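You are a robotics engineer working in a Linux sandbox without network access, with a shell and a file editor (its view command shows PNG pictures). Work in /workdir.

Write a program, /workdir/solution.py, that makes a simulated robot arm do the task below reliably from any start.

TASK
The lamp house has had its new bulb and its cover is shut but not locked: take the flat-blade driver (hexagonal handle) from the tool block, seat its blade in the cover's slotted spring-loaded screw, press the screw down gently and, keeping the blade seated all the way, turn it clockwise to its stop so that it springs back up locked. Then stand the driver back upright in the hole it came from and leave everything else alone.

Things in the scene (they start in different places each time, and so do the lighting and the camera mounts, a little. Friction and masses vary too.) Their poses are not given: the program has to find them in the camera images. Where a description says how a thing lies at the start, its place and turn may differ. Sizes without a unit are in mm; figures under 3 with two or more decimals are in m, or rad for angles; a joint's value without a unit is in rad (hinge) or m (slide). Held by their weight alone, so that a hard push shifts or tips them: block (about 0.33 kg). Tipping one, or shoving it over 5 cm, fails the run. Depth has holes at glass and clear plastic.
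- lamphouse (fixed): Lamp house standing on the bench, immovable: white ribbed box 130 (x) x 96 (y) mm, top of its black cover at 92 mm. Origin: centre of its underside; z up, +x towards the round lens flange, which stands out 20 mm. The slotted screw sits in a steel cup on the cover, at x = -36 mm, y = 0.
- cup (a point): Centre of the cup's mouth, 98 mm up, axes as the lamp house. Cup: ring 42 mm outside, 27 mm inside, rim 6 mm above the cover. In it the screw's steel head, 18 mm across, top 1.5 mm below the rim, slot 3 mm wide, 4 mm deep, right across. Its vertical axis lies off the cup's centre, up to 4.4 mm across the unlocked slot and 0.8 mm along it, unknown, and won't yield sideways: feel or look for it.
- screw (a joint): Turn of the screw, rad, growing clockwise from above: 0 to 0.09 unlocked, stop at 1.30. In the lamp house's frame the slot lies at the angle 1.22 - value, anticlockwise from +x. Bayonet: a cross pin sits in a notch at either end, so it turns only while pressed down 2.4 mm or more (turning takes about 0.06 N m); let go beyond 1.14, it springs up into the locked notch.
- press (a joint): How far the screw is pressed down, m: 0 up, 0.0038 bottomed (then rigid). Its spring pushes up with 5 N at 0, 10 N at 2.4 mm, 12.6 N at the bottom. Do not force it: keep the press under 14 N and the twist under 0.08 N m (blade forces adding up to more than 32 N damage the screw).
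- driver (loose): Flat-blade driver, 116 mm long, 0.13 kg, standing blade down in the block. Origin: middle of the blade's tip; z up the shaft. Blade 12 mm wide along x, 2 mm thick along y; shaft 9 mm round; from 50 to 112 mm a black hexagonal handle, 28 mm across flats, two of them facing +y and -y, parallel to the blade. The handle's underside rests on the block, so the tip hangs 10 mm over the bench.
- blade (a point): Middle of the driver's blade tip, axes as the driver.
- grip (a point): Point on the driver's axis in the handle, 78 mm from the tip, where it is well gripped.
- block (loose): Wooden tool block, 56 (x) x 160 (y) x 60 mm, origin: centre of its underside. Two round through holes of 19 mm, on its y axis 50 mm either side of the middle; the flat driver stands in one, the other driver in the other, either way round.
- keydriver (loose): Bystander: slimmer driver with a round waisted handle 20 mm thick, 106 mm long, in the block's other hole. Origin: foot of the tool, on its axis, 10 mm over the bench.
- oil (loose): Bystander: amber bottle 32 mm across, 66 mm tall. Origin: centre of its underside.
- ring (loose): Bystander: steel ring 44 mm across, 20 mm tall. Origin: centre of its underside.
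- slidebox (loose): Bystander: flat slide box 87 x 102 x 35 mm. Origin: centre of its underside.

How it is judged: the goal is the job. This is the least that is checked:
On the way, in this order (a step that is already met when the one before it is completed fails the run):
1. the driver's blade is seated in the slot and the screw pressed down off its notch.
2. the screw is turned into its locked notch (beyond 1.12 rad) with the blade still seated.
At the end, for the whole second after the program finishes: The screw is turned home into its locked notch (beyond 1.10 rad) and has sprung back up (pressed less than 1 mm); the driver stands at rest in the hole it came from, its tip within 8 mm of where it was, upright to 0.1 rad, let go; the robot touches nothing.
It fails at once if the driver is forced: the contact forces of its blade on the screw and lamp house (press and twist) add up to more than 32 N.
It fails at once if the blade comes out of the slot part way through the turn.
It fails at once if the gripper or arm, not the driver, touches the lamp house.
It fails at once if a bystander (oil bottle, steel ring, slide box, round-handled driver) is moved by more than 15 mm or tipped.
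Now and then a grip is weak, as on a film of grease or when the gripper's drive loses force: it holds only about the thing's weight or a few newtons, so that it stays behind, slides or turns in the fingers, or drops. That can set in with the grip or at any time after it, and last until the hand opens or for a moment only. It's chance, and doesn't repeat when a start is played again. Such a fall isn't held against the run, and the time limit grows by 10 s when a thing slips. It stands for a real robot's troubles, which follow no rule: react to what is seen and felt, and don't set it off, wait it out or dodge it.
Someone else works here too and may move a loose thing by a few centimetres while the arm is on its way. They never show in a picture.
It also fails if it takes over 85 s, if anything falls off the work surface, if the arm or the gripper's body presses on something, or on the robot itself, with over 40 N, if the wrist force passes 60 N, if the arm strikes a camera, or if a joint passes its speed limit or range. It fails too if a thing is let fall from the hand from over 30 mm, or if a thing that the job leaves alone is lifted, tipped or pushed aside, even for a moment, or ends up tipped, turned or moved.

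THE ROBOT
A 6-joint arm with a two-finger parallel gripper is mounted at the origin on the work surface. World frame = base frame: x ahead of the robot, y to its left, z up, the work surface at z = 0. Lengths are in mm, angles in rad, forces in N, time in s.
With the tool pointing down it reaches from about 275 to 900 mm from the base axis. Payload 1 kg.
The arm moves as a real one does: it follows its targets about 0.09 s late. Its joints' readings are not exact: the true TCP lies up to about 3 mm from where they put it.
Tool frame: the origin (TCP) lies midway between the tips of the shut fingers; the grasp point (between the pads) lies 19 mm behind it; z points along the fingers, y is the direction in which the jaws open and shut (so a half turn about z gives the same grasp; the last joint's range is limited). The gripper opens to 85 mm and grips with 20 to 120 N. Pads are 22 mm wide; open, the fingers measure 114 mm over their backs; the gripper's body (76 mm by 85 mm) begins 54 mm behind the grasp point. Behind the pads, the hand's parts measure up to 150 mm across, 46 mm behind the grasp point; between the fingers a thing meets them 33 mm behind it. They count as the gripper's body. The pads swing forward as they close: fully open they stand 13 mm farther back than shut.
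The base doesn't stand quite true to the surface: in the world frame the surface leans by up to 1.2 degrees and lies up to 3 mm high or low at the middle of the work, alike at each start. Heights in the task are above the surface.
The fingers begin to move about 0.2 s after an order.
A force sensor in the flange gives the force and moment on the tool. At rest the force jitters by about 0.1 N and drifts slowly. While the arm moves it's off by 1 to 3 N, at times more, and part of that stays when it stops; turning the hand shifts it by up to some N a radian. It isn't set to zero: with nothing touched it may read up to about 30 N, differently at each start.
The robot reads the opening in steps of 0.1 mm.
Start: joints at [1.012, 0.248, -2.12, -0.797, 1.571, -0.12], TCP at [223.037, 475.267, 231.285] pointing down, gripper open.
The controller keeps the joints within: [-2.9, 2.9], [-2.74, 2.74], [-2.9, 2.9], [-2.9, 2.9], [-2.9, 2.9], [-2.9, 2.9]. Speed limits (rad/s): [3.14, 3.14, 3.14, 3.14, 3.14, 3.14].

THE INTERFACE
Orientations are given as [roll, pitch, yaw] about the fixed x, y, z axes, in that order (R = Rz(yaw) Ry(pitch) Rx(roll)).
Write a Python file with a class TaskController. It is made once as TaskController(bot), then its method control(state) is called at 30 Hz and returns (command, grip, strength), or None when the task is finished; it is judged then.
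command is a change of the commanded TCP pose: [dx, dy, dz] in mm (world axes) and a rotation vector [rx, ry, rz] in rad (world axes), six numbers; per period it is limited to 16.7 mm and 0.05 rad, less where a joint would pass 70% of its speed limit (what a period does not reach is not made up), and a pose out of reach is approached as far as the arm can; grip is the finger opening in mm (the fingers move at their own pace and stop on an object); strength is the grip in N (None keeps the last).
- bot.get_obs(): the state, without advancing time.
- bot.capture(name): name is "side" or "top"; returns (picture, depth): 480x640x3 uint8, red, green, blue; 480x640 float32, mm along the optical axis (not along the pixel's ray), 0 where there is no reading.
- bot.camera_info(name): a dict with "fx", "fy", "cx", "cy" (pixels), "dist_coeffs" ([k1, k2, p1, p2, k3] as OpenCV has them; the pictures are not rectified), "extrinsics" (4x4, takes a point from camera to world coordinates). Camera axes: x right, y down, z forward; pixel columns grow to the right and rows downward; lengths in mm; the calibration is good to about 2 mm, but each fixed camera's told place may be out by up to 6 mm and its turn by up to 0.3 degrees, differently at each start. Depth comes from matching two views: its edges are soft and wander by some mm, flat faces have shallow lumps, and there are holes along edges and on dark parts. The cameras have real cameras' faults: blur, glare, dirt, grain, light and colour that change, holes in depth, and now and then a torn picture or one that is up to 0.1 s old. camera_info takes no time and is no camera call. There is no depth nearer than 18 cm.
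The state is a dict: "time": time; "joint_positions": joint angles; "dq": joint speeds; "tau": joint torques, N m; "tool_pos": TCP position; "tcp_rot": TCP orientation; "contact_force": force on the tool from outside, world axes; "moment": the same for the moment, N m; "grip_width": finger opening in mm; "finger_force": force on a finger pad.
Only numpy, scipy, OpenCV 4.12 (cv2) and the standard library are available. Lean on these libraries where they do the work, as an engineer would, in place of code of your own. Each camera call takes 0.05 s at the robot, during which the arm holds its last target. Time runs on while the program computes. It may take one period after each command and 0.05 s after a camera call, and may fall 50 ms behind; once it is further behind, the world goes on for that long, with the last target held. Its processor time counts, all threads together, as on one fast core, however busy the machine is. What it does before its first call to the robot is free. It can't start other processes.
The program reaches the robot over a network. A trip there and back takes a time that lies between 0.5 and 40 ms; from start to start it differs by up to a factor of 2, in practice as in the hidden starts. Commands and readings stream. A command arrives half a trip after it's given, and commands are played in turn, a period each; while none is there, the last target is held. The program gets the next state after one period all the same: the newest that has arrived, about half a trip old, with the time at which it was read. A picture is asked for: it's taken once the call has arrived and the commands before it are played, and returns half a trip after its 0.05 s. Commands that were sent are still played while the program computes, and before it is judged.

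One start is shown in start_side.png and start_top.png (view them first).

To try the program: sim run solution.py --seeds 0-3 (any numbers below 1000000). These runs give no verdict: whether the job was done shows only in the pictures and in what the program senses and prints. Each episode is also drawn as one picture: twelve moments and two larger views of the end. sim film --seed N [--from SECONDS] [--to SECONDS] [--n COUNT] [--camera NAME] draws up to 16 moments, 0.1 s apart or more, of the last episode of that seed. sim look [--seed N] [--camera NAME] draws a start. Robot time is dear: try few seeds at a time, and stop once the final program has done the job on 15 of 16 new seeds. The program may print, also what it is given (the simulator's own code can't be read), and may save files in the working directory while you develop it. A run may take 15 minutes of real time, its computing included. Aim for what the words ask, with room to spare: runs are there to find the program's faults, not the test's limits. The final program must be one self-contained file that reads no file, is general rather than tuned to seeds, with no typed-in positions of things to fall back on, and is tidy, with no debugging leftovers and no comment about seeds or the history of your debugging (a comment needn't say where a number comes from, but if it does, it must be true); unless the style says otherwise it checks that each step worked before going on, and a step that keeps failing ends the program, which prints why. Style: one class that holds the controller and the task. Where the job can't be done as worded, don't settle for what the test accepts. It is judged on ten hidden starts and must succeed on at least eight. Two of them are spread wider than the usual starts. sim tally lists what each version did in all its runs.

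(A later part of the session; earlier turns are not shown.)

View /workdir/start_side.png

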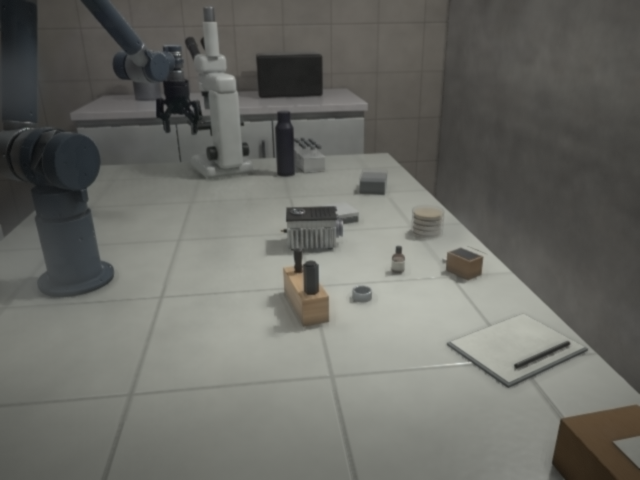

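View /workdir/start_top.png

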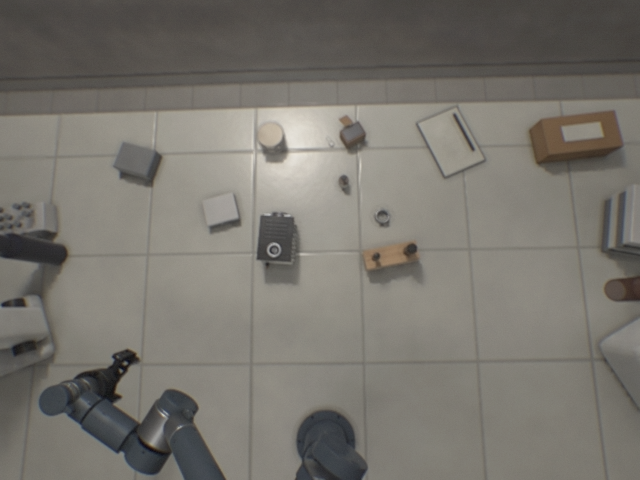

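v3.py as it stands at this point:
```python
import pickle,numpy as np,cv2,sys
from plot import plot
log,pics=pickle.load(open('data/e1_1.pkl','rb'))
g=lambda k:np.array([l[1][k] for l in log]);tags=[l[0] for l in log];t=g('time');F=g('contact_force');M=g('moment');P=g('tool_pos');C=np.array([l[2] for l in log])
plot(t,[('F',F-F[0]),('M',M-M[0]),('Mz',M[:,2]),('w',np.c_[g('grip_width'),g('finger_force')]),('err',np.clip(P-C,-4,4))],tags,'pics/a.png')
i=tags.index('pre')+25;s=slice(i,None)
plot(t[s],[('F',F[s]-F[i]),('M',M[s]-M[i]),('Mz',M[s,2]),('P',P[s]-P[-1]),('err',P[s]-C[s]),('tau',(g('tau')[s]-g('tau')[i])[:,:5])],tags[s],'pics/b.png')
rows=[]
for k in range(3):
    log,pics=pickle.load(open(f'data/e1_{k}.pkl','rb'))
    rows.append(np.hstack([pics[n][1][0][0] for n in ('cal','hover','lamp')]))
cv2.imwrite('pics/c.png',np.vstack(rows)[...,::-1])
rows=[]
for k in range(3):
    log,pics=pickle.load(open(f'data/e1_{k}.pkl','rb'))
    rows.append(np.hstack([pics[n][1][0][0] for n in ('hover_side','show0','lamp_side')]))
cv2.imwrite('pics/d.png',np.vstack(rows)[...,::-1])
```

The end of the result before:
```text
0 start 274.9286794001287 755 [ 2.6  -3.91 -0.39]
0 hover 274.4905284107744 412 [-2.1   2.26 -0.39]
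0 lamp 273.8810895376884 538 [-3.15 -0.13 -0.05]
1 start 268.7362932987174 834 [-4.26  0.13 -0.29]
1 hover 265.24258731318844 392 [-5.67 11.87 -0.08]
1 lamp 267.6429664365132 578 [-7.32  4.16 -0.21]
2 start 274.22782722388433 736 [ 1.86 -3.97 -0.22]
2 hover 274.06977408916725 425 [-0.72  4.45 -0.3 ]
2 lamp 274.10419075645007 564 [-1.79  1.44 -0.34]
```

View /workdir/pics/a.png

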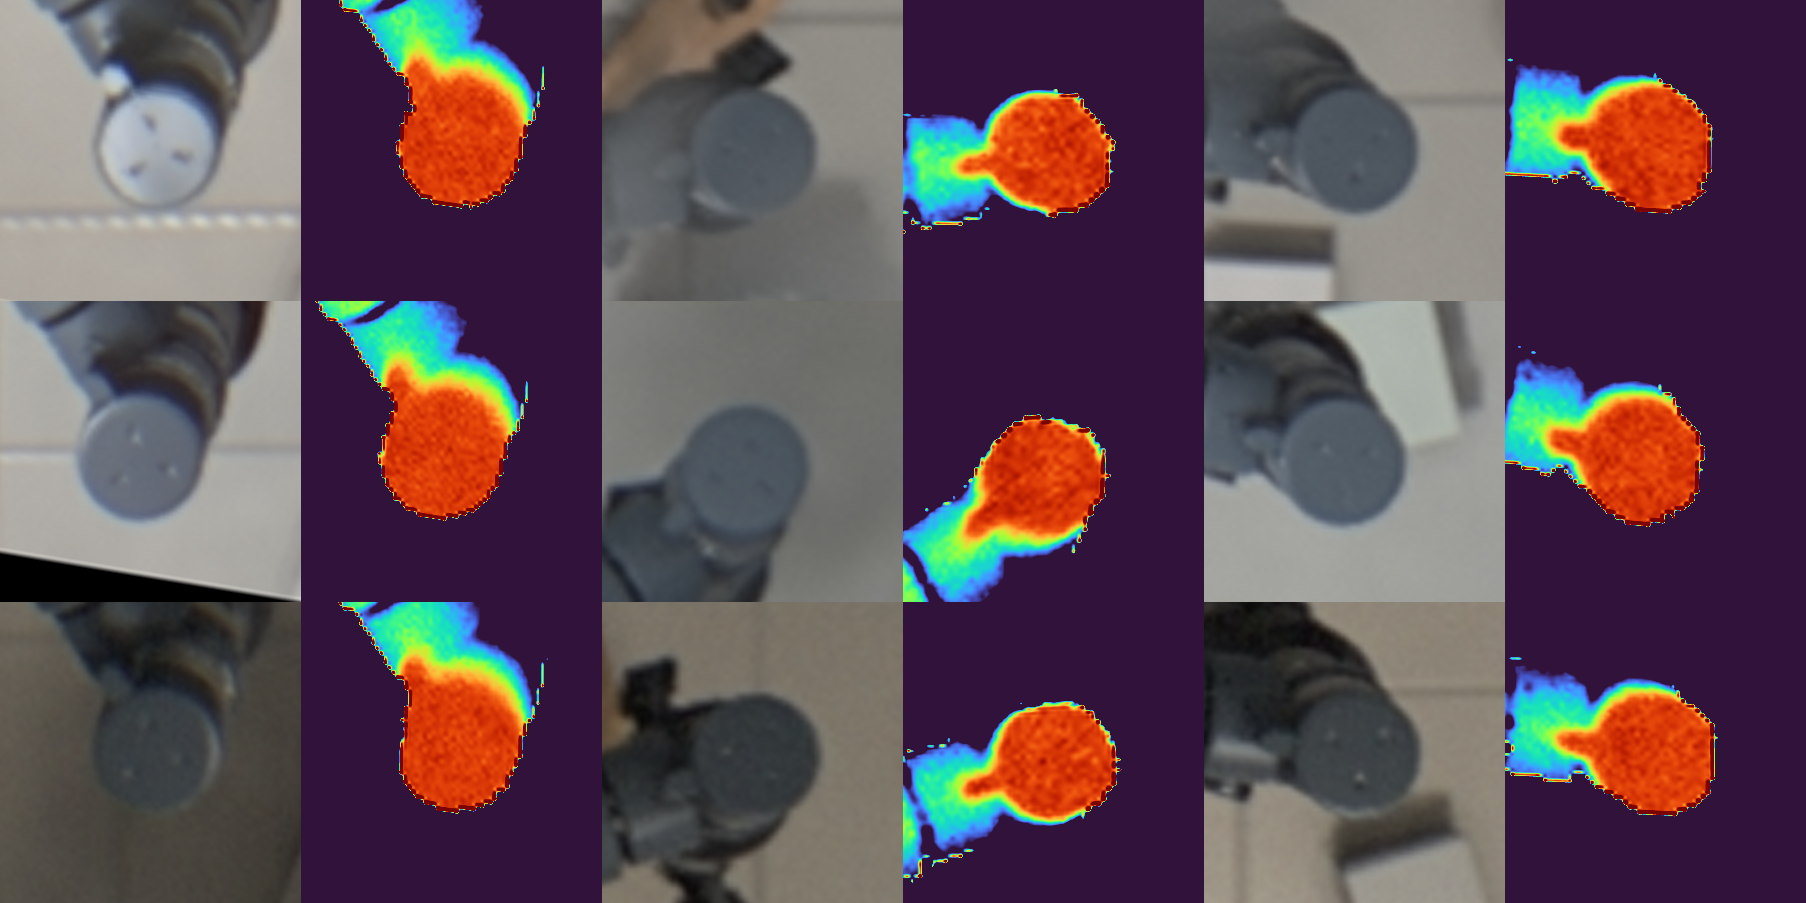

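```bash
cd /workdir; cat > solution.py <<'E'
"""Lock the lamp house's bayonet screw with the flat driver and put the driver back."""
from collections import deque

import cv2
import numpy as np
from scipy import ndimage, optimize
from scipy.spatial.transform import Rotation

DT = 1 / 30
UP = np.array([0.0, 0.0, 1.0])

# Robot
CAP_HEIGHT, CAP_RADIUS = 267.5, 24.7
SENSOR_TO_TIP = 0.25
LAG_STEPS = 4
TRAVEL_Z = 215.0
OPEN, GRIP_LIGHT, GRIP_FIRM = 58.0, 20.0, 80.0

# Things
BLOCK_Z, HOLE_SPACING = 60.0, 100.0
TIP_REST_Z, HANDLE_TOP_Z, HANDLE_FLATS = 10.0, 122.0, 28.0
TIP_AHEAD = 69.0
COVER_Z, RIM_Z, HEAD_Z = 92.0, 98.0, 96.5
CUP_X, CUP_OUTER, CUP_INNER, HEAD_RADIUS = -36.0, 21.0, 13.5, 9.0
SLOT_DEPTH, SLOT_UNLOCKED, SLOT_AT_STOP = 4.0, 1.175, -0.08


class TaskController:
    def __init__(self, bot):
        self.bot = bot
        self.cams = {name: self._camera(name) for name in ("top", "side")}
        self.level = Rotation.identity()
        self.seen_offset = np.zeros(3)
        self.point = np.zeros(3)
        self.opening, self.strength = 85.0, GRIP_LIGHT
        self.wrenches = deque(maxlen=30)
        self.zero = np.zeros(4)
        self.sent = deque([np.zeros(3)] * LAG_STEPS, maxlen=LAG_STEPS)
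        self.steps = self._task()

    def control(self, state):
        self._sense(state)
        try:
            return next(self.steps), self.opening, self.strength
        except StopIteration:
            return None
        except RuntimeError as reason:
            print(f"Giving up: {reason}")
            return None

    def _say(self, text):
        print(f"{self.state['time']:5.1f} s  {text}")

    # ------------------------------------------------------------------ task

    def _task(self):
        self._survey()
        yield from self._fetch_driver()
        yield from self._inspect_driver()
        yield from self._feel_cup()
        yield from self._seat_blade()
        yield from self._turn_screw()
        yield from self._return_driver()

    def _survey(self):
        views = {name: self._look(name, count) for name, count in (("top", 6), ("side", 2))}
        normals = [self._level_camera(name, view["depth"]) for name, view in views.items()]
        self.level = Rotation.align_vectors([np.mean(normals, axis=0)], [UP])[0]
        self._sense(self.state)
        self._adopt_pose()
        self._find_lamp(views["top"])
        self.block = self._find_block(views["top"])
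        self.driver, self.flats = self._find_handle(views["top"])
        self.side_view = views["side"]
        self._say(f"cup {self.cup} yaw {self.lamp_yaw:.3f} screw {self.screw_across:.1f} block {self.block} driver {self.driver} flats {self.flats:.3f}")

    def _fetch_driver(self):
        self.opening = OPEN
        yaw = self._nearest(self.flats, np.pi / 3, self._bearing(self.driver))
        hover = np.r_[self.driver[:2], 160.0]
        yield from self._move(hover, yaw)
        yield from self._wait(0.4)
        self._register_camera()
        yield from self._wait(0.1)
        self._adopt_pose()
        self.block_offset = self.seen_offset.copy()
        self.home = np.r_[self.driver[:2], TIP_REST_Z] - self.seen_offset
        yield from self._move(self.home + 135 * UP, yaw)
        yield from self._move(self.home + TIP_AHEAD * UP, yaw, speed=130)
        yield from self._wait(0.2)
        sign = 1
        for attempt in range(4):
            yield from self._close(GRIP_LIGHT)
            width = self.state["grip_width"]
            skew = np.pi / 6 - np.arccos(min(1, (width + 0.35) / HANDLE_FLATS * np.cos(np.pi / 6)))
            self._say(f"width {width:.2f} skew {skew:.3f} yaw {self.yaw:.3f} force {self.state['finger_force']:.0f} {self.tip - self.home}")
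            if skew < 0.025:
                break
            self.opening = 45.0
            yield from self._wait(0.4)
            yield from self._move(yaw=self.aim_yaw + sign * skew)
            yield from self._wait(0.1)
            sign = -sign
        self.strength = GRIP_FIRM
        yield from self._wait(0.3)
        self._say(f"firm {self.state['grip_width']:.2f}")
        self.grasp_z = self.tip[2]
        self.grasp_yaw = self.aim_yaw
        self.point = np.array([0, 0, self.tip[2] - self.home[2]])
        self.aim = self.aim - self.point[2] * UP
        yield from self._move(np.r_[self.aim[:2], TRAVEL_Z - TIP_AHEAD], speed=200)
        self._say(f"lifted {self.state['grip_width']:.2f}")

    def _inspect_driver(self):
        spot = self._clear_spot()
        sight = self._bearing(spot - self.cams["side"]["pos"]) - np.pi
        shots = []
        for k in (1, 0, -1):
            yield from self._move(spot, sight + k * np.pi / 3)
            yield from self._wait(0.25)
            shots.append(self._measure_blade())
        self._say(f"shots {np.array(shots)}")
        shots = np.array(shots)
        yaws = shots[:, 0]
        self.blade_yaw = (-1 + int(np.argmin(shots[:, 1]))) * np.pi / 3
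        design = np.c_[np.sin(yaws), -np.cos(yaws), np.ones(3)]
        self.point[:2] = np.linalg.solve(design, shots[:, 2])[:2]
        self._say(f"point {self.point} blade {self.blade_yaw:.2f} shaft {np.linalg.solve(design, shots[:, 3])}")
        self.aim = self.aim + self._attitude(self.aim_yaw).apply(self.point * [1, 1, 0])

    def _feel_cup(self):
        slot = self.lamp_yaw + SLOT_UNLOCKED
        self.along, self.across = self._unit(slot), self._unit(slot + np.pi / 2)
        self.slot_yaw = self._nearest(slot - self.blade_yaw, np.pi, self._bearing(self.cup) + 0.6)
        cup = self.cup - self.seen_offset
        yield from self._move(cup - 27 * self.across + 45 * UP, self.slot_yaw)
        yield from self._wait(0.2)
        self._register_camera()
        cup = self.cup - self.seen_offset
        seen = cup.copy()
        yield from self._move(cup - 27 * self.across + 0 * UP, speed=100)
        yield from self._tare()
        yield from self._servo(cup - 27 * self.across - 14 * UP, 6, lambda: self._load()[2] > 1.5)
        cup[2] = self.tip[2] + RIM_Z - COVER_Z
        self._say(f"cover touched {cup[2]-seen[2]:.2f}")
        for direction, reach in ((self.across, CUP_OUTER + 1), (-self.along, CUP_OUTER + 6)):
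            start = cup - (reach + 5) * direction - 3 * UP
            if reach > 25:
                yield from self._move(start - 9 * self.across * 2.5 - 1 * UP * 0)
                yield from self._move(start)
            yield from self._servo(start, 15)
            yield from self._tare()
            yield from self._servo(start + 12 * direction, 6, lambda: self._load()[:3] @ direction < -0.5)
            cup += ((self.tip - cup) @ direction + reach) * direction
            self._say(f"ring touched {(cup-seen)@direction:.2f} z {self.tip[2]-cup[2]:.1f}")
            yield from self._move(self.aim - 4 * direction)
        self._say(f"cup err {cup-seen}  vs block offset {cup-self.cup+self.block_offset}")
        self.cup_felt = cup
        yield from self._move(self.aim + 9 * UP)

    def _seat_blade(self):
        head = self.cup_felt + (HEAD_Z - RIM_Z) * UP + self.screw_across * self.across
        for twist, reach in ((0, 2.5), (0.05, 3.5), (-0.05, 3.5)):
            start = head - reach * self.across
            yield from self._move(start + 5 * UP, self.slot_yaw + twist)
            yield from self._tare()
            yield from self._servo(start - 3 * UP, 5, lambda: self._load()[2] > 4.0)
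            self._say(f"landed {self.tip[2]-head[2]:.2f} {(self.tip-head)@self.across:.2f} {(self.tip-head)@self.along:.2f}")
            for _ in range(200):
                load = self._load()
                depth = head[2] - self.tip[2]
                if depth > 2.5 or (self.tip - head) @ self.across > reach + 1:
                    break
                slide = 3.0 * (load[2] > 3.5 and load[:3] @ self.across > -5)
                sink = np.clip(1.5 * (6 - load[2]), -2, 5)
                yield from self._nudge(slide * self.across - sink * UP)
            self._say(f"slid {depth:.2f} {(self.tip-head)@self.across:.2f} {(self.tip-head)@self.along:.2f} -> across {(self.tip-self.cup_felt)@self.across:.2f}")
            if depth > 2.5:
                break
            yield from self._move(self.aim + 8 * UP)
        else:
            raise RuntimeError("no slot")
        self.head_z = head[2]
        for _ in range(150):
            load = self._load()
            if load[2] > 11.2:
                break
            yield from self._comply(11.8)
        self._say(f"pressed {self.head_z - self.tip[2]:.2f} {self._load()}")

    def _comply(self, press, turn=0.0):
        load = self._load()
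        velocity = np.r_[np.clip(1.5 * load[:2], -4, 4), np.clip(1.2 * (load[2] - press), -4, 4)]
        yield from self._nudge(velocity, turn)

    def _turn_screw(self):
        stop_yaw = self.slot_yaw - SLOT_UNLOCKED + SLOT_AT_STOP
        rate = 0
        while self.aim_yaw > stop_yaw:
            rate = min(rate + 0.3 * DT, 0.3, 0.05 + 2 * (self.aim_yaw - stop_yaw))
            if self._load(4)[3] > 0.11:
                self._say("jam")
                break
            yield from self._comply(11.8, -rate)
        running = self._load(15)[3]
        self._say(f"running {running:.3f}")
        while self.aim_yaw > stop_yaw - 0.22 and self._load(4)[3] < running + 0.02:
            yield from self._comply(11.8, -0.05)
        self._say(f"stop at {self.yaw - stop_yaw:.3f} {self._load()} centre {(self.tip-self.cup_felt)@self.across:.2f} {(self.tip-self.cup_felt)@self.along:.2f}")
        for _ in range(8):
            yield from self._comply(11.8, 0.25)
        for _ in range(150):
            if self.tip[2] > self.head_z + 1:
                break
            yield from self._comply(-5)
        yield from self._move(np.r_[self.aim[:2], TRAVEL_Z - TIP_AHEAD], speed=200)

    def _return_driver(self):
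        yaw = self._nearest(self.grasp_yaw, np.pi, self.aim_yaw)
        yield from self._move(np.r_[self.home[:2], self.aim[2]], yaw)
        yield from self._move(self.home + 56 * UP, speed=200)
        yield from self._tare()
        hit = yield from self._servo(self.home + 44 * UP, 12, lambda: self._load()[2] > 2.5)
        if hit:
            raise RuntimeError("lip")
        yield from self._move(self.home + 4 * UP, speed=80)
        yield from self._tare()
        hit = yield from self._servo(self.home - 5 * UP, 8, lambda: self._load()[2] > 1.5)
        self._say(f"down {hit} {self.tip-self.home}")
        self.opening = OPEN
        yield from self._wait(0.6)
        yield from self._move(self.aim + 80 * UP, speed=200)

    # ---------------------------------------------------------------- motion

    def _sense(self, state):
        self.state = state
        to_bench = self.level.inv()
        self.rot = to_bench * Rotation.from_euler("xyz", state["tcp_rot"])
        self.tcp = to_bench.apply(state["tool_pos"])
        self.tip = self.tcp + self.rot.apply(self.point)
        self.yaw = self._bearing(self.rot.apply([1, 0, 0]))
        force, moment = to_bench.apply([state["contact_force"], state["moment"]])
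        self.wrenches.append([-moment[1] / SENSOR_TO_TIP, moment[0] / SENSOR_TO_TIP, force[2], moment[2]])

    def _load(self, count=2):
        return np.mean(list(self.wrenches)[-count:], axis=0) - self.zero

    def _tare(self):
        yield from self._wait(0.35)
        self.zero = self.zero + self._load(7)

    def _adopt_pose(self):
        self.aim, self.aim_yaw = self.tip.copy(), self.yaw
        self.target = (self.tcp.copy(), self.rot)

    def _step(self, aim, yaw):
        rot = self._attitude(yaw)
        tcp = aim - rot.apply(self.point)
        shift, turn = tcp - self.target[0], (rot * self.target[1].inv()).as_rotvec()
        self.sent.append(aim - self.aim)
        self.aim, self.aim_yaw, self.target = aim, yaw, (tcp, rot)
        yield self.level.apply([shift, turn]).ravel()

    def _nudge(self, velocity, turn=0.0):
        yield from self._step(self.aim + velocity * DT, self.aim_yaw + turn * DT)

    def _wait(self, seconds):
        for _ in range(round(seconds / DT)):
            yield from self._step(self.aim, self.aim_yaw)

    def _move(self, goal=None, yaw=None, speed=420.0):
        start, start_yaw = self.aim, self.aim_yaw
        shift = np.zeros(3) if goal is None else goal - start
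        turn = 0.0 if yaw is None else yaw - start_yaw
        cruise = int(max(np.linalg.norm(shift) / speed, abs(turn) / 1.25) / DT) + 1
        profile = np.convolve(np.ones(cruise), np.hanning(15)[1:-1])
        for share in np.cumsum(profile) / profile.sum():
            yield from self._step(start + share * shift, start_yaw + share * turn)

    def _servo(self, goal, speed, felt=None):
        for _ in range(int((np.linalg.norm(goal - self.tip) / speed + 2) / DT)):
            if felt and felt():
                return True
            if np.linalg.norm(goal - self.tip) < 0.6:
                break
            velocity = 4 * (goal - self.tip - np.sum(self.sent, axis=0))
            yield from self._nudge(np.clip(velocity, -speed, speed) if False else velocity * min(1, speed / (np.linalg.norm(velocity) + 1e-9)))
        return False

    def _close(self, strength):
        self.opening, self.strength = 0.0, strength
        widths = []
        while len(widths) < 11 or (abs(widths[-1] - widths[-4]) > 0.05 and len(widths) < 45):
            yield from self._wait(DT)
            widths.append(self.state["grip_width"])

    # ---------------------------------------------------------------- vision

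    def _camera(self, name):
        info = self.bot.camera_info(name)
        matrix = np.array([[info["fx"], 0, info["cx"]], [0, info["fy"], info["cy"]], [0, 0, 1]])
        pixels = np.mgrid[:480, :640][::-1].reshape(2, -1).T.astype(np.float32)
        rays = cv2.undistortPoints(pixels[:, None], matrix, info["dist_coeffs"]).reshape(480, 640, 2)
        pose = np.asarray(info["extrinsics"])
        return {"matrix": matrix, "dist": info["dist_coeffs"], "rot": pose[:3, :3], "pos": pose[:3, 3],
                "rays": np.dstack([rays, np.ones((480, 640), np.float32)])}

    def _look(self, name, count=3):
        pictures, depths = map(np.array, zip(*(self.bot.capture(name) for _ in range(count))))
        readings = (depths > 0).sum(axis=0).astype(np.float32)
        depth = depths.sum(axis=0) / np.where(readings > 0, readings, np.nan)
        return {"name": name, "pictures": pictures, "depth": depth}

    def _cloud(self, name, depth):
        cam = self.cams[name]
        return cv2.transform(cam["rays"] * depth[..., None], np.c_[cam["rot"], cam["pos"]])

    def _level_camera(self, name, depth):
        points = self._cloud(name, depth)[::3, ::3].reshape(-1, 3)
        reach = np.hypot(points[:, 0], points[:, 1])
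        points = points[(points[:, 0] > 150) & (reach < 900) & (abs(points[:, 2]) < 30)]
        design, keep = np.c_[points[:, :2], np.ones(len(points))], slice(None)
        for tolerance in (12, 6, 4, 4):
            plane = np.linalg.lstsq(design[keep], points[keep, 2], rcond=None)[0]
            keep = abs(design @ plane - points[:, 2]) < tolerance
        normal = np.r_[-plane[:2], 1] / np.linalg.norm(np.r_[plane[:2], 1])
        upright = Rotation.align_vectors([UP], [normal])[0].as_matrix()
        cam = self.cams[name]
        cam["rot"], cam["pos"] = upright @ cam["rot"], upright @ (cam["pos"] - plane[2] * UP)
        return normal

    def _patch(self, view, centre, half, axes=np.eye(3)[:2], layer=None):
        cam = self.cams[view["name"]]
        corner = centre - half * (axes[0] + axes[1])
        homography = cam["rot"].T @ np.c_[axes[0], axes[1], corner - cam["pos"]]
        maps = cv2.initUndistortRectifyMap(cam["matrix"], cam["dist"], None, np.linalg.inv(homography),
                                           (2 * half + 1,) * 2, cv2.CV_32FC1)
        if layer is not None:
            return cv2.remap(layer, *maps, cv2.INTER_LINEAR)
        frames = [cv2.remap(picture.astype(np.float32), *maps, cv2.INTER_CUBIC) for picture in view["pictures"]]
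        return np.median(frames, axis=0)

    @staticmethod
    def _edge_meter(image, signed=False):
        half = image.shape[0] // 2
        slopes = [ndimage.gaussian_filter(image, 0.8, order=order) for order in ((0, 1), (1, 0))]

        def strength(points, normals):
            where = np.moveaxis(points[..., ::-1] + half, -1, 0)
            slope = sum(ndimage.map_coordinates(slopes[k], where, order=1) * normals[..., k] for k in (0, 1))
            soft = slope / np.sqrt(abs(slope) + 1)
            return (soft if signed else abs(soft)).mean(axis=-1)
        return strength

    @staticmethod
    def _best_shift(score, reach):
        grid = np.mgrid[-reach:reach + 1, -reach:reach + 1].reshape(2, -1).T.astype(float)
        best = grid[np.argmax(score(grid[:, None]))]
        fine = best + np.mgrid[-5:6, -5:6].reshape(2, -1).T / 5
        values = score(fine[:, None])
        return fine[np.argmax(values)], values.max()

    def _boxes(self, view, top, size):
        cloud = self._cloud("top", view["depth"])
        labels, _ = ndimage.label((cloud[..., 2] > 45) & (cloud[..., 2] < 140))
        found = []
        for index, window in enumerate(ndimage.find_objects(labels), 1):
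            points = cloud[window][labels[window] == index]
            face = points[abs(points[:, 2] - top) < 6]
            if len(face) < max(200, 0.5 * len(points)):
                continue
            centre, sides, angle = cv2.minAreaRect(face[:, :2])
            misfit = np.abs(np.sort(sides)[::-1] - size).max()
            if misfit < 25 and np.hypot(*centre) < 950:
                found.append((misfit, np.array(centre), np.radians(angle + 90 * (sides[0] < sides[1])), points))
        return [box[1:] for box in sorted(found, key=lambda box: box[0])]

    def _find_lamp(self, view):
        boxes = self._boxes(view, COVER_Z, (130, 96))
        if not boxes:
            raise RuntimeError("the lamp house is not in sight")
        centre, axis, _ = boxes[0]
        circle = self._unit(np.linspace(0, 2 * np.pi, 48, endpoint=False))[:, :2]
        fits = []
        for yaw in (axis, axis + np.pi):
            guess = np.r_[centre, RIM_Z] + CUP_X * self._unit(yaw)
            edge = self._edge_meter(self._patch(view, guess, 40).mean(axis=2), signed=True)
            shift, value = self._best_shift(
                lambda at: 0.5 * edge(at + CUP_INNER * circle, circle) - edge(at + CUP_OUTER * circle, circle), 12)
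            fits.append((value, guess + np.r_[shift, 0], yaw))
        _, self.cup, yaw = max(fits, key=lambda fit: fit[0])

        edge = self._edge_meter(self._patch(view, self.cup + (COVER_Z - RIM_Z) * UP, 125).mean(axis=2), signed=True)
        slack = np.arange(-4, 4.1, 0.25)[:, None, None]

        def sides(angle):
            x, y = self._unit(angle)[:2], self._unit(angle + np.pi / 2)[:2]
            long, short = np.linspace(-24, 92, 50)[:, None], np.linspace(-43, 43, 36)[:, None]
            return sum(weight * edge(line + (distance + slack) * normal, normal).max() for weight, line, distance, normal
                       in ((1, long * x, 48, y), (1, long * x, 48, -y), (0.7, short * y, 29, -x)))
        angles = yaw + np.arange(-0.15, 0.15, 0.004)
        self.lamp_yaw = self._nearest(angles[np.argmax([sides(angle) for angle in angles])], 2 * np.pi, 0)

        # The screw head stands out of the dark, deep gap around it.
        height = np.nan_to_num(self._cloud("top", view["depth"])[..., 2], nan=COVER_Z)
        relief = self._patch(view, self.cup, 25, layer=height)
        shade = self._patch(view, self.cup + (HEAD_Z - RIM_Z) * UP, 25).mean(axis=2)
        grid = np.dstack(np.mgrid[-25:26, -25:26][::-1])
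        across = self._unit(self.lamp_yaw + SLOT_UNLOCKED + np.pi / 2)[:2]
        radius = np.linalg.norm(grid, axis=2)
        offsets = np.arange(-4.4, 4.5, 0.2)
        deep, dark = [], []
        for offset in offsets:
            gap = np.clip(CUP_INNER + 0.5 - radius, 0, 1) * np.clip(
                np.linalg.norm(grid - offset * across, axis=2) - HEAD_RADIUS + 0.5, 0, 1)
            gap = ndimage.gaussian_filter(gap, 2.5).astype(np.float32)
            deep.append(-cv2.matchTemplate(relief[3:-3, 3:-3], gap[8:-8, 8:-8], cv2.TM_CCOEFF_NORMED).min())
            dark.append(-np.corrcoef(shade[radius < 12], gap[radius < 12])[0, 1])
        self.dbg = (offsets[np.argmax(deep)], max(deep), offsets[np.argmax(dark)], max(dark), fits[0][0], fits[1][0], self.lamp_yaw - self._nearest(yaw, 2 * np.pi, 0))
        self.screw_across = offsets[np.argmax(np.add(deep, 0.3 * np.array(dark)))]

    def _find_block(self, view):
        boxes = self._boxes(view, BLOCK_Z, (160, 56))
        if not boxes:
            raise RuntimeError("the tool block is not in sight")
        centre, axis, points = boxes[0]
        side = (points[:, :2] - centre) @ self._unit(axis)[:2]
        bulk = np.clip(points[:, 2] - 85, 0, None)
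        if bulk @ np.sign(side) < 0:
            axis += np.pi
        return np.r_[centre, axis]

    def _find_handle(self, view):
        guess = np.r_[self.block[:2], HANDLE_TOP_Z] + HOLE_SPACING / 2 * self._unit(self.block[2])
        edge = self._edge_meter(self._patch(view, guess, 50)[..., 0], signed=True)
        ray = guess - self.cams["top"]["pos"]
        drop = HANDLE_TOP_Z - BLOCK_Z
        foot = -ray[:2] * drop / (drop - ray[2])
        fits = []
        for flats in np.arange(0, np.pi / 3, np.pi / 72):
            corners = HANDLE_FLATS / np.sqrt(3) * self._unit(flats + np.arange(6) * np.pi / 3)[:, :2]
            shrink = ray[2] / (ray[2] - drop)
            hull = cv2.convexHull(np.vstack([corners, corners * shrink + foot]).astype(np.float32))[:, 0]
            points, normals = self._outline(hull, 60)
            fits.append((*self._best_shift(lambda at: edge(at + points, normals), 9), flats))
        shift, _, flats = max(fits, key=lambda fit: fit[1])
        self.dbg2 = (shift, np.array([fit[1] for fit in fits]))
        return guess + np.r_[shift, 0], flats

    @staticmethod
    def _outline(polygon, count):
        sides = np.roll(polygon, -1, axis=0) - polygon
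        lengths = np.linalg.norm(sides, axis=1)
        ends = np.cumsum(lengths)
        at = (np.arange(count) + 0.5) / count * ends[-1]
        index = np.searchsorted(ends, at)
        heading = sides[index] / lengths[index, None]
        return polygon[index] + heading * (at - ends[index] + lengths[index])[:, None], heading[:, ::-1] * [1, -1]

    def _register_camera(self):
        view = self._look("top")
        cap = self.tcp - self.rot.apply(CAP_HEIGHT * UP)
        cloud = self._cloud("top", view["depth"])
        near = cloud[np.linalg.norm(cloud - cap, axis=2) < 22]
        if len(near) < 50:
            raise RuntimeError("the wrist is not where the top camera should see it")
        seen = np.r_[cap[:2], np.median(near[:, 2])]
        edge = self._edge_meter(self._patch(view, seen, 45).mean(axis=2))
        circle = self._unit(np.linspace(0, 2 * np.pi, 72, endpoint=False))[:, :2]
        shift, value = self._best_shift(lambda at: edge(at + CAP_RADIUS * circle, circle), 15)
        self.seen_offset = seen + np.r_[shift, 0] - cap
        self._say(f"offset {self.seen_offset} {value:.2f}")

    def _clear_spot(self):
        cam = self.cams["side"]
        height = self._cloud("side", self.side_view["depth"])[..., 2]
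        clutter = (~(abs(height) < 12)).astype(np.float32)
        spots = [np.array([x, -600.0, TRAVEL_Z - TIP_AHEAD]) for x in range(250, 601, 25)]

        def cost(spot):
            behind = self._patch(self.side_view, spot + 30 * UP, 45, self._facing(spot), clutter)
            return 1e4 * behind.mean() + np.linalg.norm(spot - self.aim)
        return min(spots, key=cost)

    def _facing(self, point):
        sight = self._bearing(point - self.cams["side"]["pos"])
        return np.array([self._unit(sight - np.pi / 2), UP])

    def _measure_blade(self):
        view = self._look("side", 2)
        axis = self.tcp + self.rot.apply(TIP_AHEAD * UP)
        axes = self._facing(axis)
        image = self._patch(view, axis, 100, axes)
        self.last_patch = image
        image = image.mean(axis=2)[:, 55:146]
        image = image / np.median(image[60:130], axis=None)
        dark = (image < 0.4).sum(axis=1)
        rows = np.flatnonzero(ndimage.minimum_filter1d(dark, 7) >= 20)
        foot = rows[0] - 3
        middle = int(round(np.flatnonzero(image[foot + 3] < 0.4).mean()))
        slope = ndimage.gaussian_filter(image, 0.7, order=(0, 1))
        columns = np.arange(image.shape[1])
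        centres = middle + np.arange(-5, 5.01, 0.05)

        def pair(low, high, half, at):
            profile = slope[foot - high:foot - low].mean(axis=0)
            from scipy.interpolate import CubicSpline
            spline = CubicSpline(columns, profile)
            return abs(spline(at + half)) + abs(spline(at - half))
        shaft = centres[np.argmax(pair(5, 24, 4.5, centres))]
        near = shaft + np.arange(-1.5, 1.51, 0.05)
        wide, thin = pair(33, 39, 5.5, near), pair(33, 39, 1.3, near)
        blade = near[np.argmax(np.maximum(wide, thin))]
        sight = self._bearing(axis - self.cams["side"]["pos"])
        return [sight - self.yaw, wide.max(), blade - 45, shaft - 45, foot - 100, thin.max()]

    # -------------------------------------------------------------- geometry

    @staticmethod
    def _unit(angle):
        return np.stack([np.cos(angle), np.sin(angle), np.zeros_like(angle)], axis=-1)

    @staticmethod
    def _bearing(vector):
        return np.arctan2(vector[1], vector[0])

    @staticmethod
    def _nearest(angle, period, to):
        return angle + period * np.round((to - angle) / period)

    @staticmethod
    def _attitude(yaw):
        return Rotation.from_euler("xyz", [np.pi, 0, yaw])
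E
cat > off.py <<'E'
import pickle,sys,time,numpy as np,cv2
from solution import *
np.set_printoptions(precision=2,suppress=True,linewidth=170)
class Bot:
    def __init__(s,d): s.d=d;s.i=0
    def camera_info(s,n): return s.d[n+'_info']
    def capture(s,n): s.i+=1;return s.d[n][s.i%len(s.d[n])]
if __name__=='__main__':
  ims=[]
  for k in range(8):
    d=pickle.load(open(f'data/s{k}.pkl','rb'));c=TaskController(Bot(d));c._sense(d['obs']);t=time.time();c._survey();print('  ',round(time.time()-t,2),np.array(c.dbg),c.dbg2[0],'\n   ',c.dbg2[1])
    v=c._look('top',6)
    def show(cen,half,f):
        im=c._patch(v,cen,half);im=np.clip(im/np.percentile(im,99)*255,0,255).astype(np.uint8)[...,::-1];return cv2.resize(im,None,fx=f,fy=f,interpolation=cv2.INTER_CUBIC)
    a=show(c.cup,37,4);P=lambda p:tuple(int(x) for x in (np.array(p[:2])+37.5)*4)
    cv2.circle(a,P([0,0]),84,(0,0,255));cv2.circle(a,P(c.screw_across*c._unit(c.lamp_yaw+1.175+np.pi/2)),36,(0,255,0))
    b=show(c.driver,37,4)
    for j in range(6): cv2.circle(b,P(16.2*c._unit(c.flats+j*np.pi/3)),2,(0,255,0))
    ims.append(np.hstack([a,b]))
  cv2.imwrite('pics/a.png',np.vstack([np.hstack(ims[i:i+2]) for i in (0,2,4,6)]))
E
python3 off.py
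```

View /workdir/pics/a.png

```text
Traceback (most recent call last):
  File "/workdir/off.py", line 11, in <module>
    d=pickle.load(open(f'data/s{k}.pkl','rb'));c=TaskController(Bot(d));c._sense(d['obs']);t=time.time();c._survey();print('  ',round(time.time()-t,2),np.array(c.dbg),c.dbg2[0],'\n   ',c.dbg2[1])
                                                                                                         ~~~~~~~~~^^
  File "/workdir/solution.py", line 71, in _survey
    self._find_lamp(views["top"])
    ~~~~~~~~~~~~~~~^^^^^^^^^^^^^^
  File "/workdir/solution.py", line 380, in _find_lamp
    boxes = self._boxes(view, COVER_Z, (130, 96))
  File "/workdir/solution.py", line 373, in _boxes
    centre, sides, angle = cv2.minAreaRect(face[:, :2])
                           ~~~~~~~~~~~~~~~^^^^^^^^^^^^^
cv2.error: OpenCV(4.12.0) /io/opencv/modules/imgproc/src/convhull.cpp:143: error: (-215:Assertion failed) total >= 0 && (depth == CV_32F || depth == CV_32S) in function 'convexHull'
```

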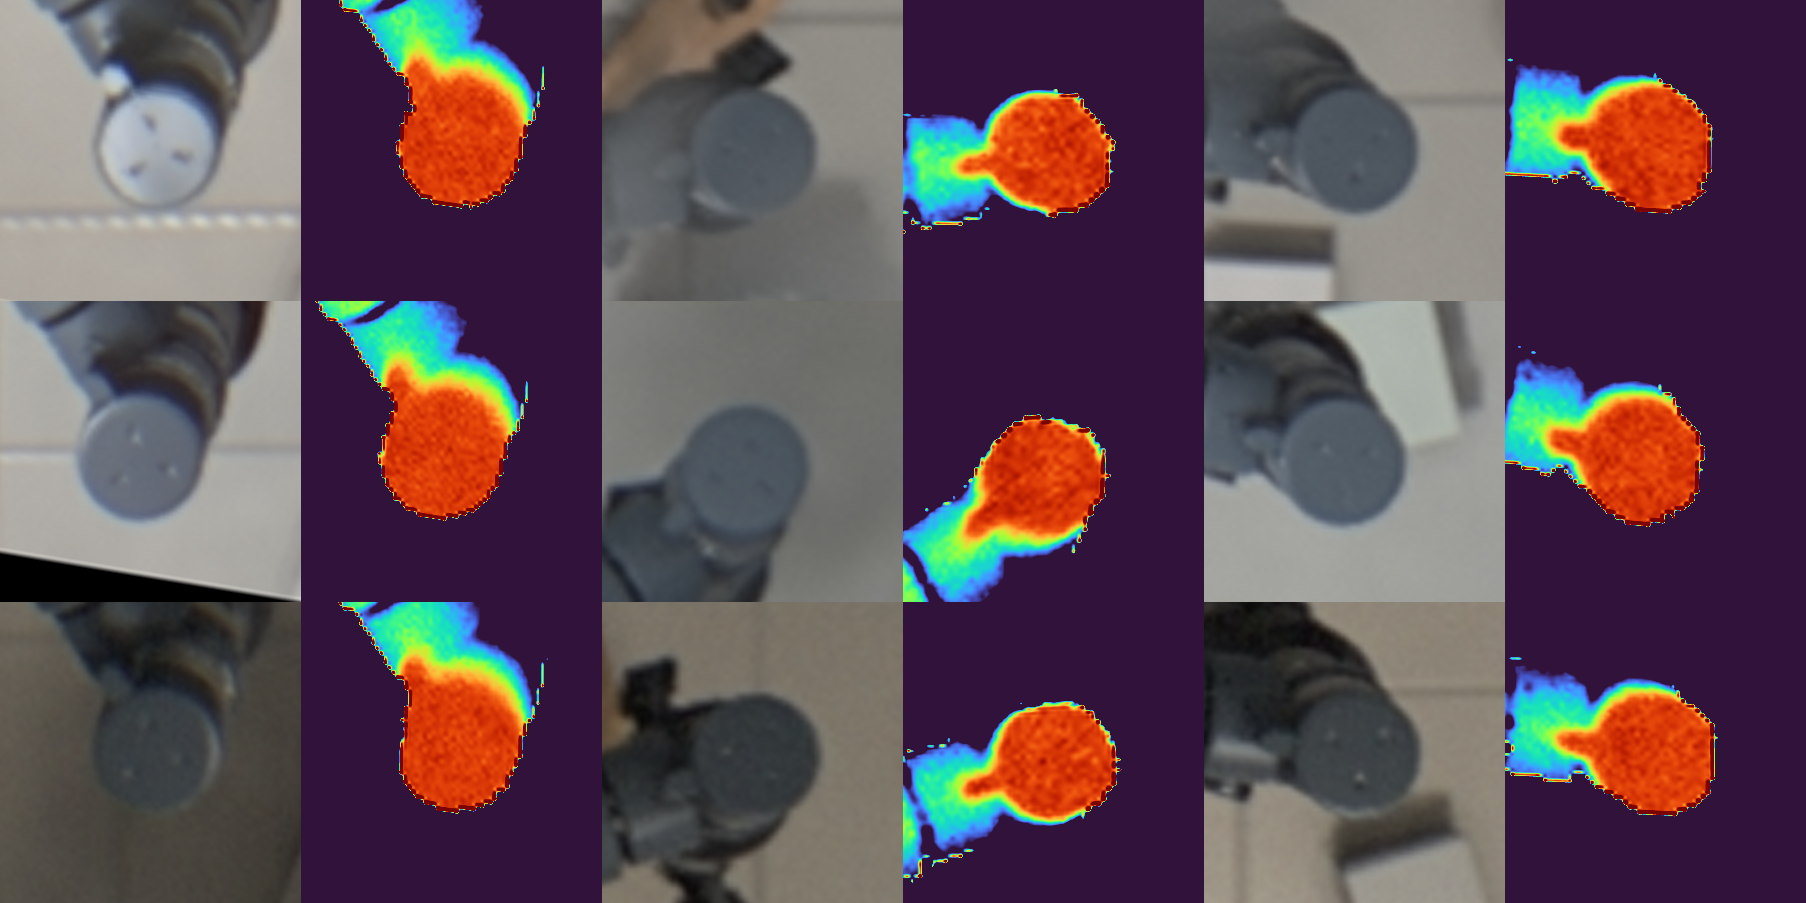

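```bash
cd /workdir; sed -i 's/return {"name": name, "pictures": pictures, "depth": depth}/return {"name": name, "pictures": pictures, "depth": depth.astype(np.float32)}/; s/"rays": np.dstack(\[rays, np.ones((480, 640), np.float32)\])}/"rays": np.dstack([rays, np.ones((480, 640))]).astype(np.float32)}/' solution.py; python3 off.py
```

View /workdir/pics/a.png

```text
Traceback (most recent call last):
  File "/workdir/off.py", line 11, in <module>
    d=pickle.load(open(f'data/s{k}.pkl','rb'));c=TaskController(Bot(d));c._sense(d['obs']);t=time.time();c._survey();print('  ',round(time.time()-t,2),np.array(c.dbg),c.dbg2[0],'\n   ',c.dbg2[1])
                                                                                                         ~~~~~~~~~^^
  File "/workdir/solution.py", line 71, in _survey
    self._find_lamp(views["top"])
    ~~~~~~~~~~~~~~~^^^^^^^^^^^^^^
  File "/workdir/solution.py", line 380, in _find_lamp
    boxes = self._boxes(view, COVER_Z, (130, 96))
  File "/workdir/solution.py", line 373, in _boxes
    centre, sides, angle = cv2.minAreaRect(face[:, :2])
                           ~~~~~~~~~~~~~~~^^^^^^^^^^^^^
cv2.error: OpenCV(4.12.0) /io/opencv/modules/imgproc/src/convhull.cpp:143: error: (-215:Assertion failed) total >= 0 && (depth == CV_32F || depth == CV_32S) in function 'convexHull'
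```

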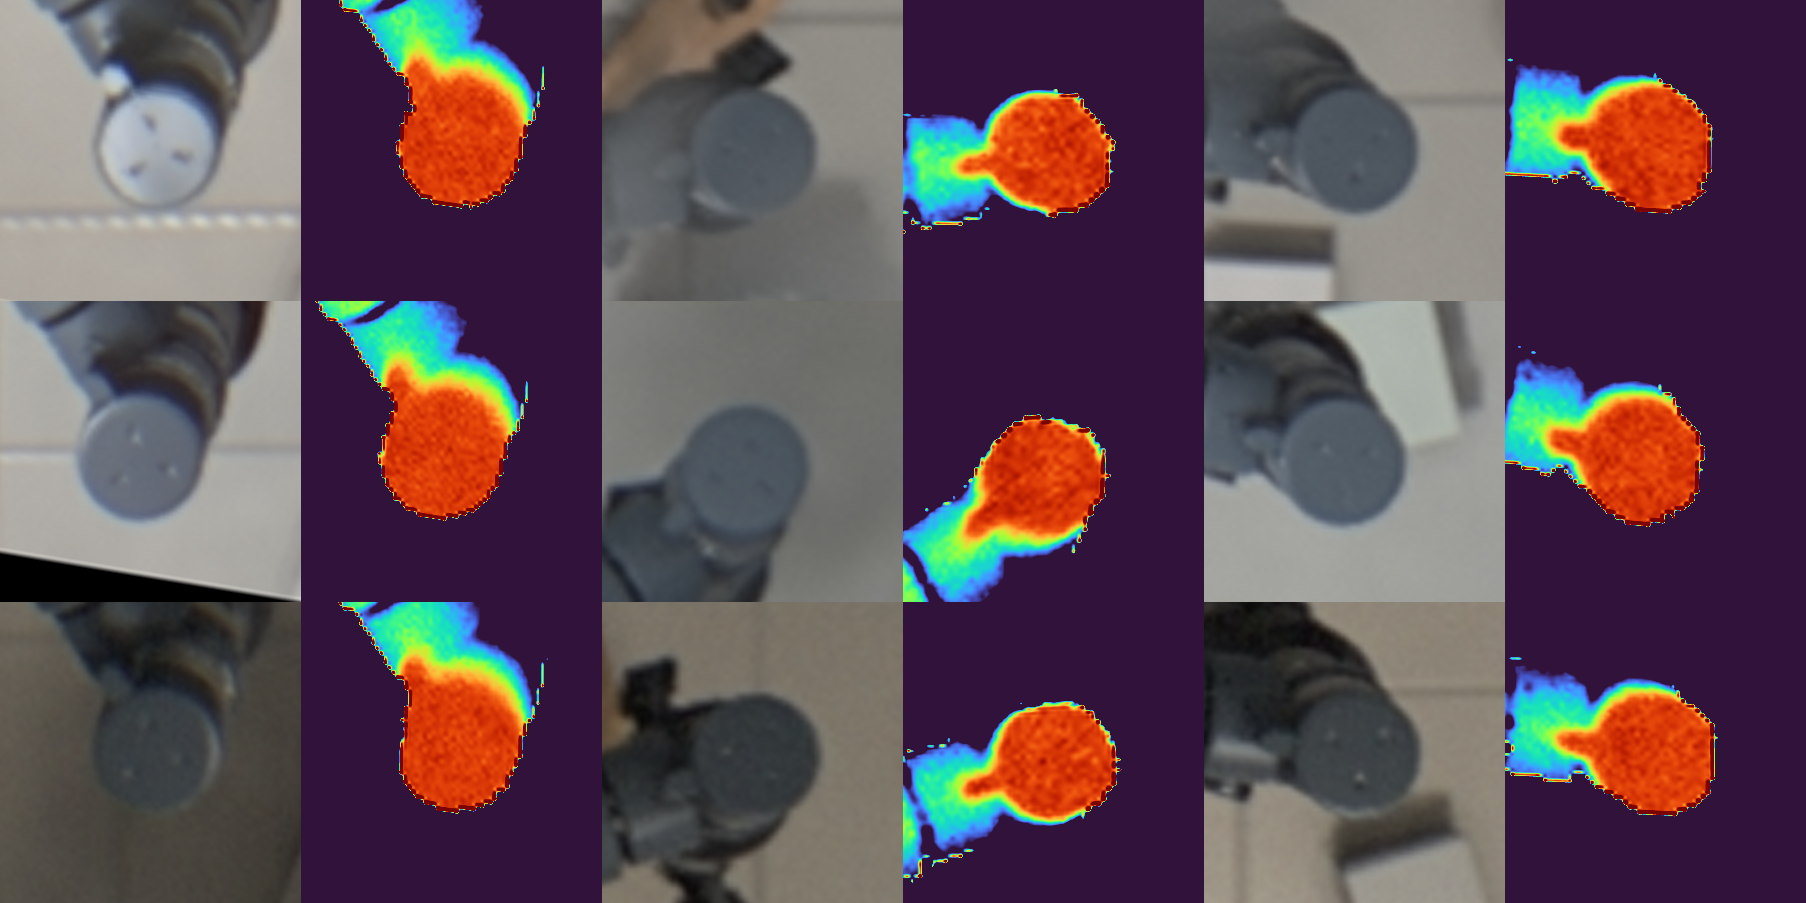

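```bash
cd /workdir; python3 - <<'E'
from off import *
d=pickle.load(open(f'data/s0.pkl','rb'));c=TaskController(Bot(d));v=c._look('top');P=c._cloud('top',v['depth']);print(P.dtype,P.shape,c.cams['top']['rays'].dtype,v['depth'].dtype, P[240,270])
E
grep -n "astype" solution.py; wc solution.py
```

```text
float32 (480, 640, 3) float32 float32 [575.07 133.53  99.28]
303:        pixels = np.mgrid[:480, :640][::-1].reshape(2, -1).T.astype(np.float32)
307:                "rays": np.dstack([rays, np.ones((480, 640))]).astype(np.float32)}
311:        readings = (depths > 0).sum(axis=0).astype(np.float32)
313:        return {"name": name, "pictures": pictures, "depth": depth.astype(np.float32)}
341:        frames = [cv2.remap(picture.astype(np.float32), *maps, cv2.INTER_CUBIC) for picture in view["pictures"]]
358:        grid = np.mgrid[-reach:reach + 1, -reach:reach + 1].reshape(2, -1).T.astype(float)
417:            gap = ndimage.gaussian_filter(gap, 2.5).astype(np.float32)
444:            hull = cv2.convexHull(np.vstack([corners, corners * shrink + foot]).astype(np.float32))[:, 0]
478:        clutter = (~(abs(height) < 12)).astype(np.float32)
  534  2675 25833 solution.py
```

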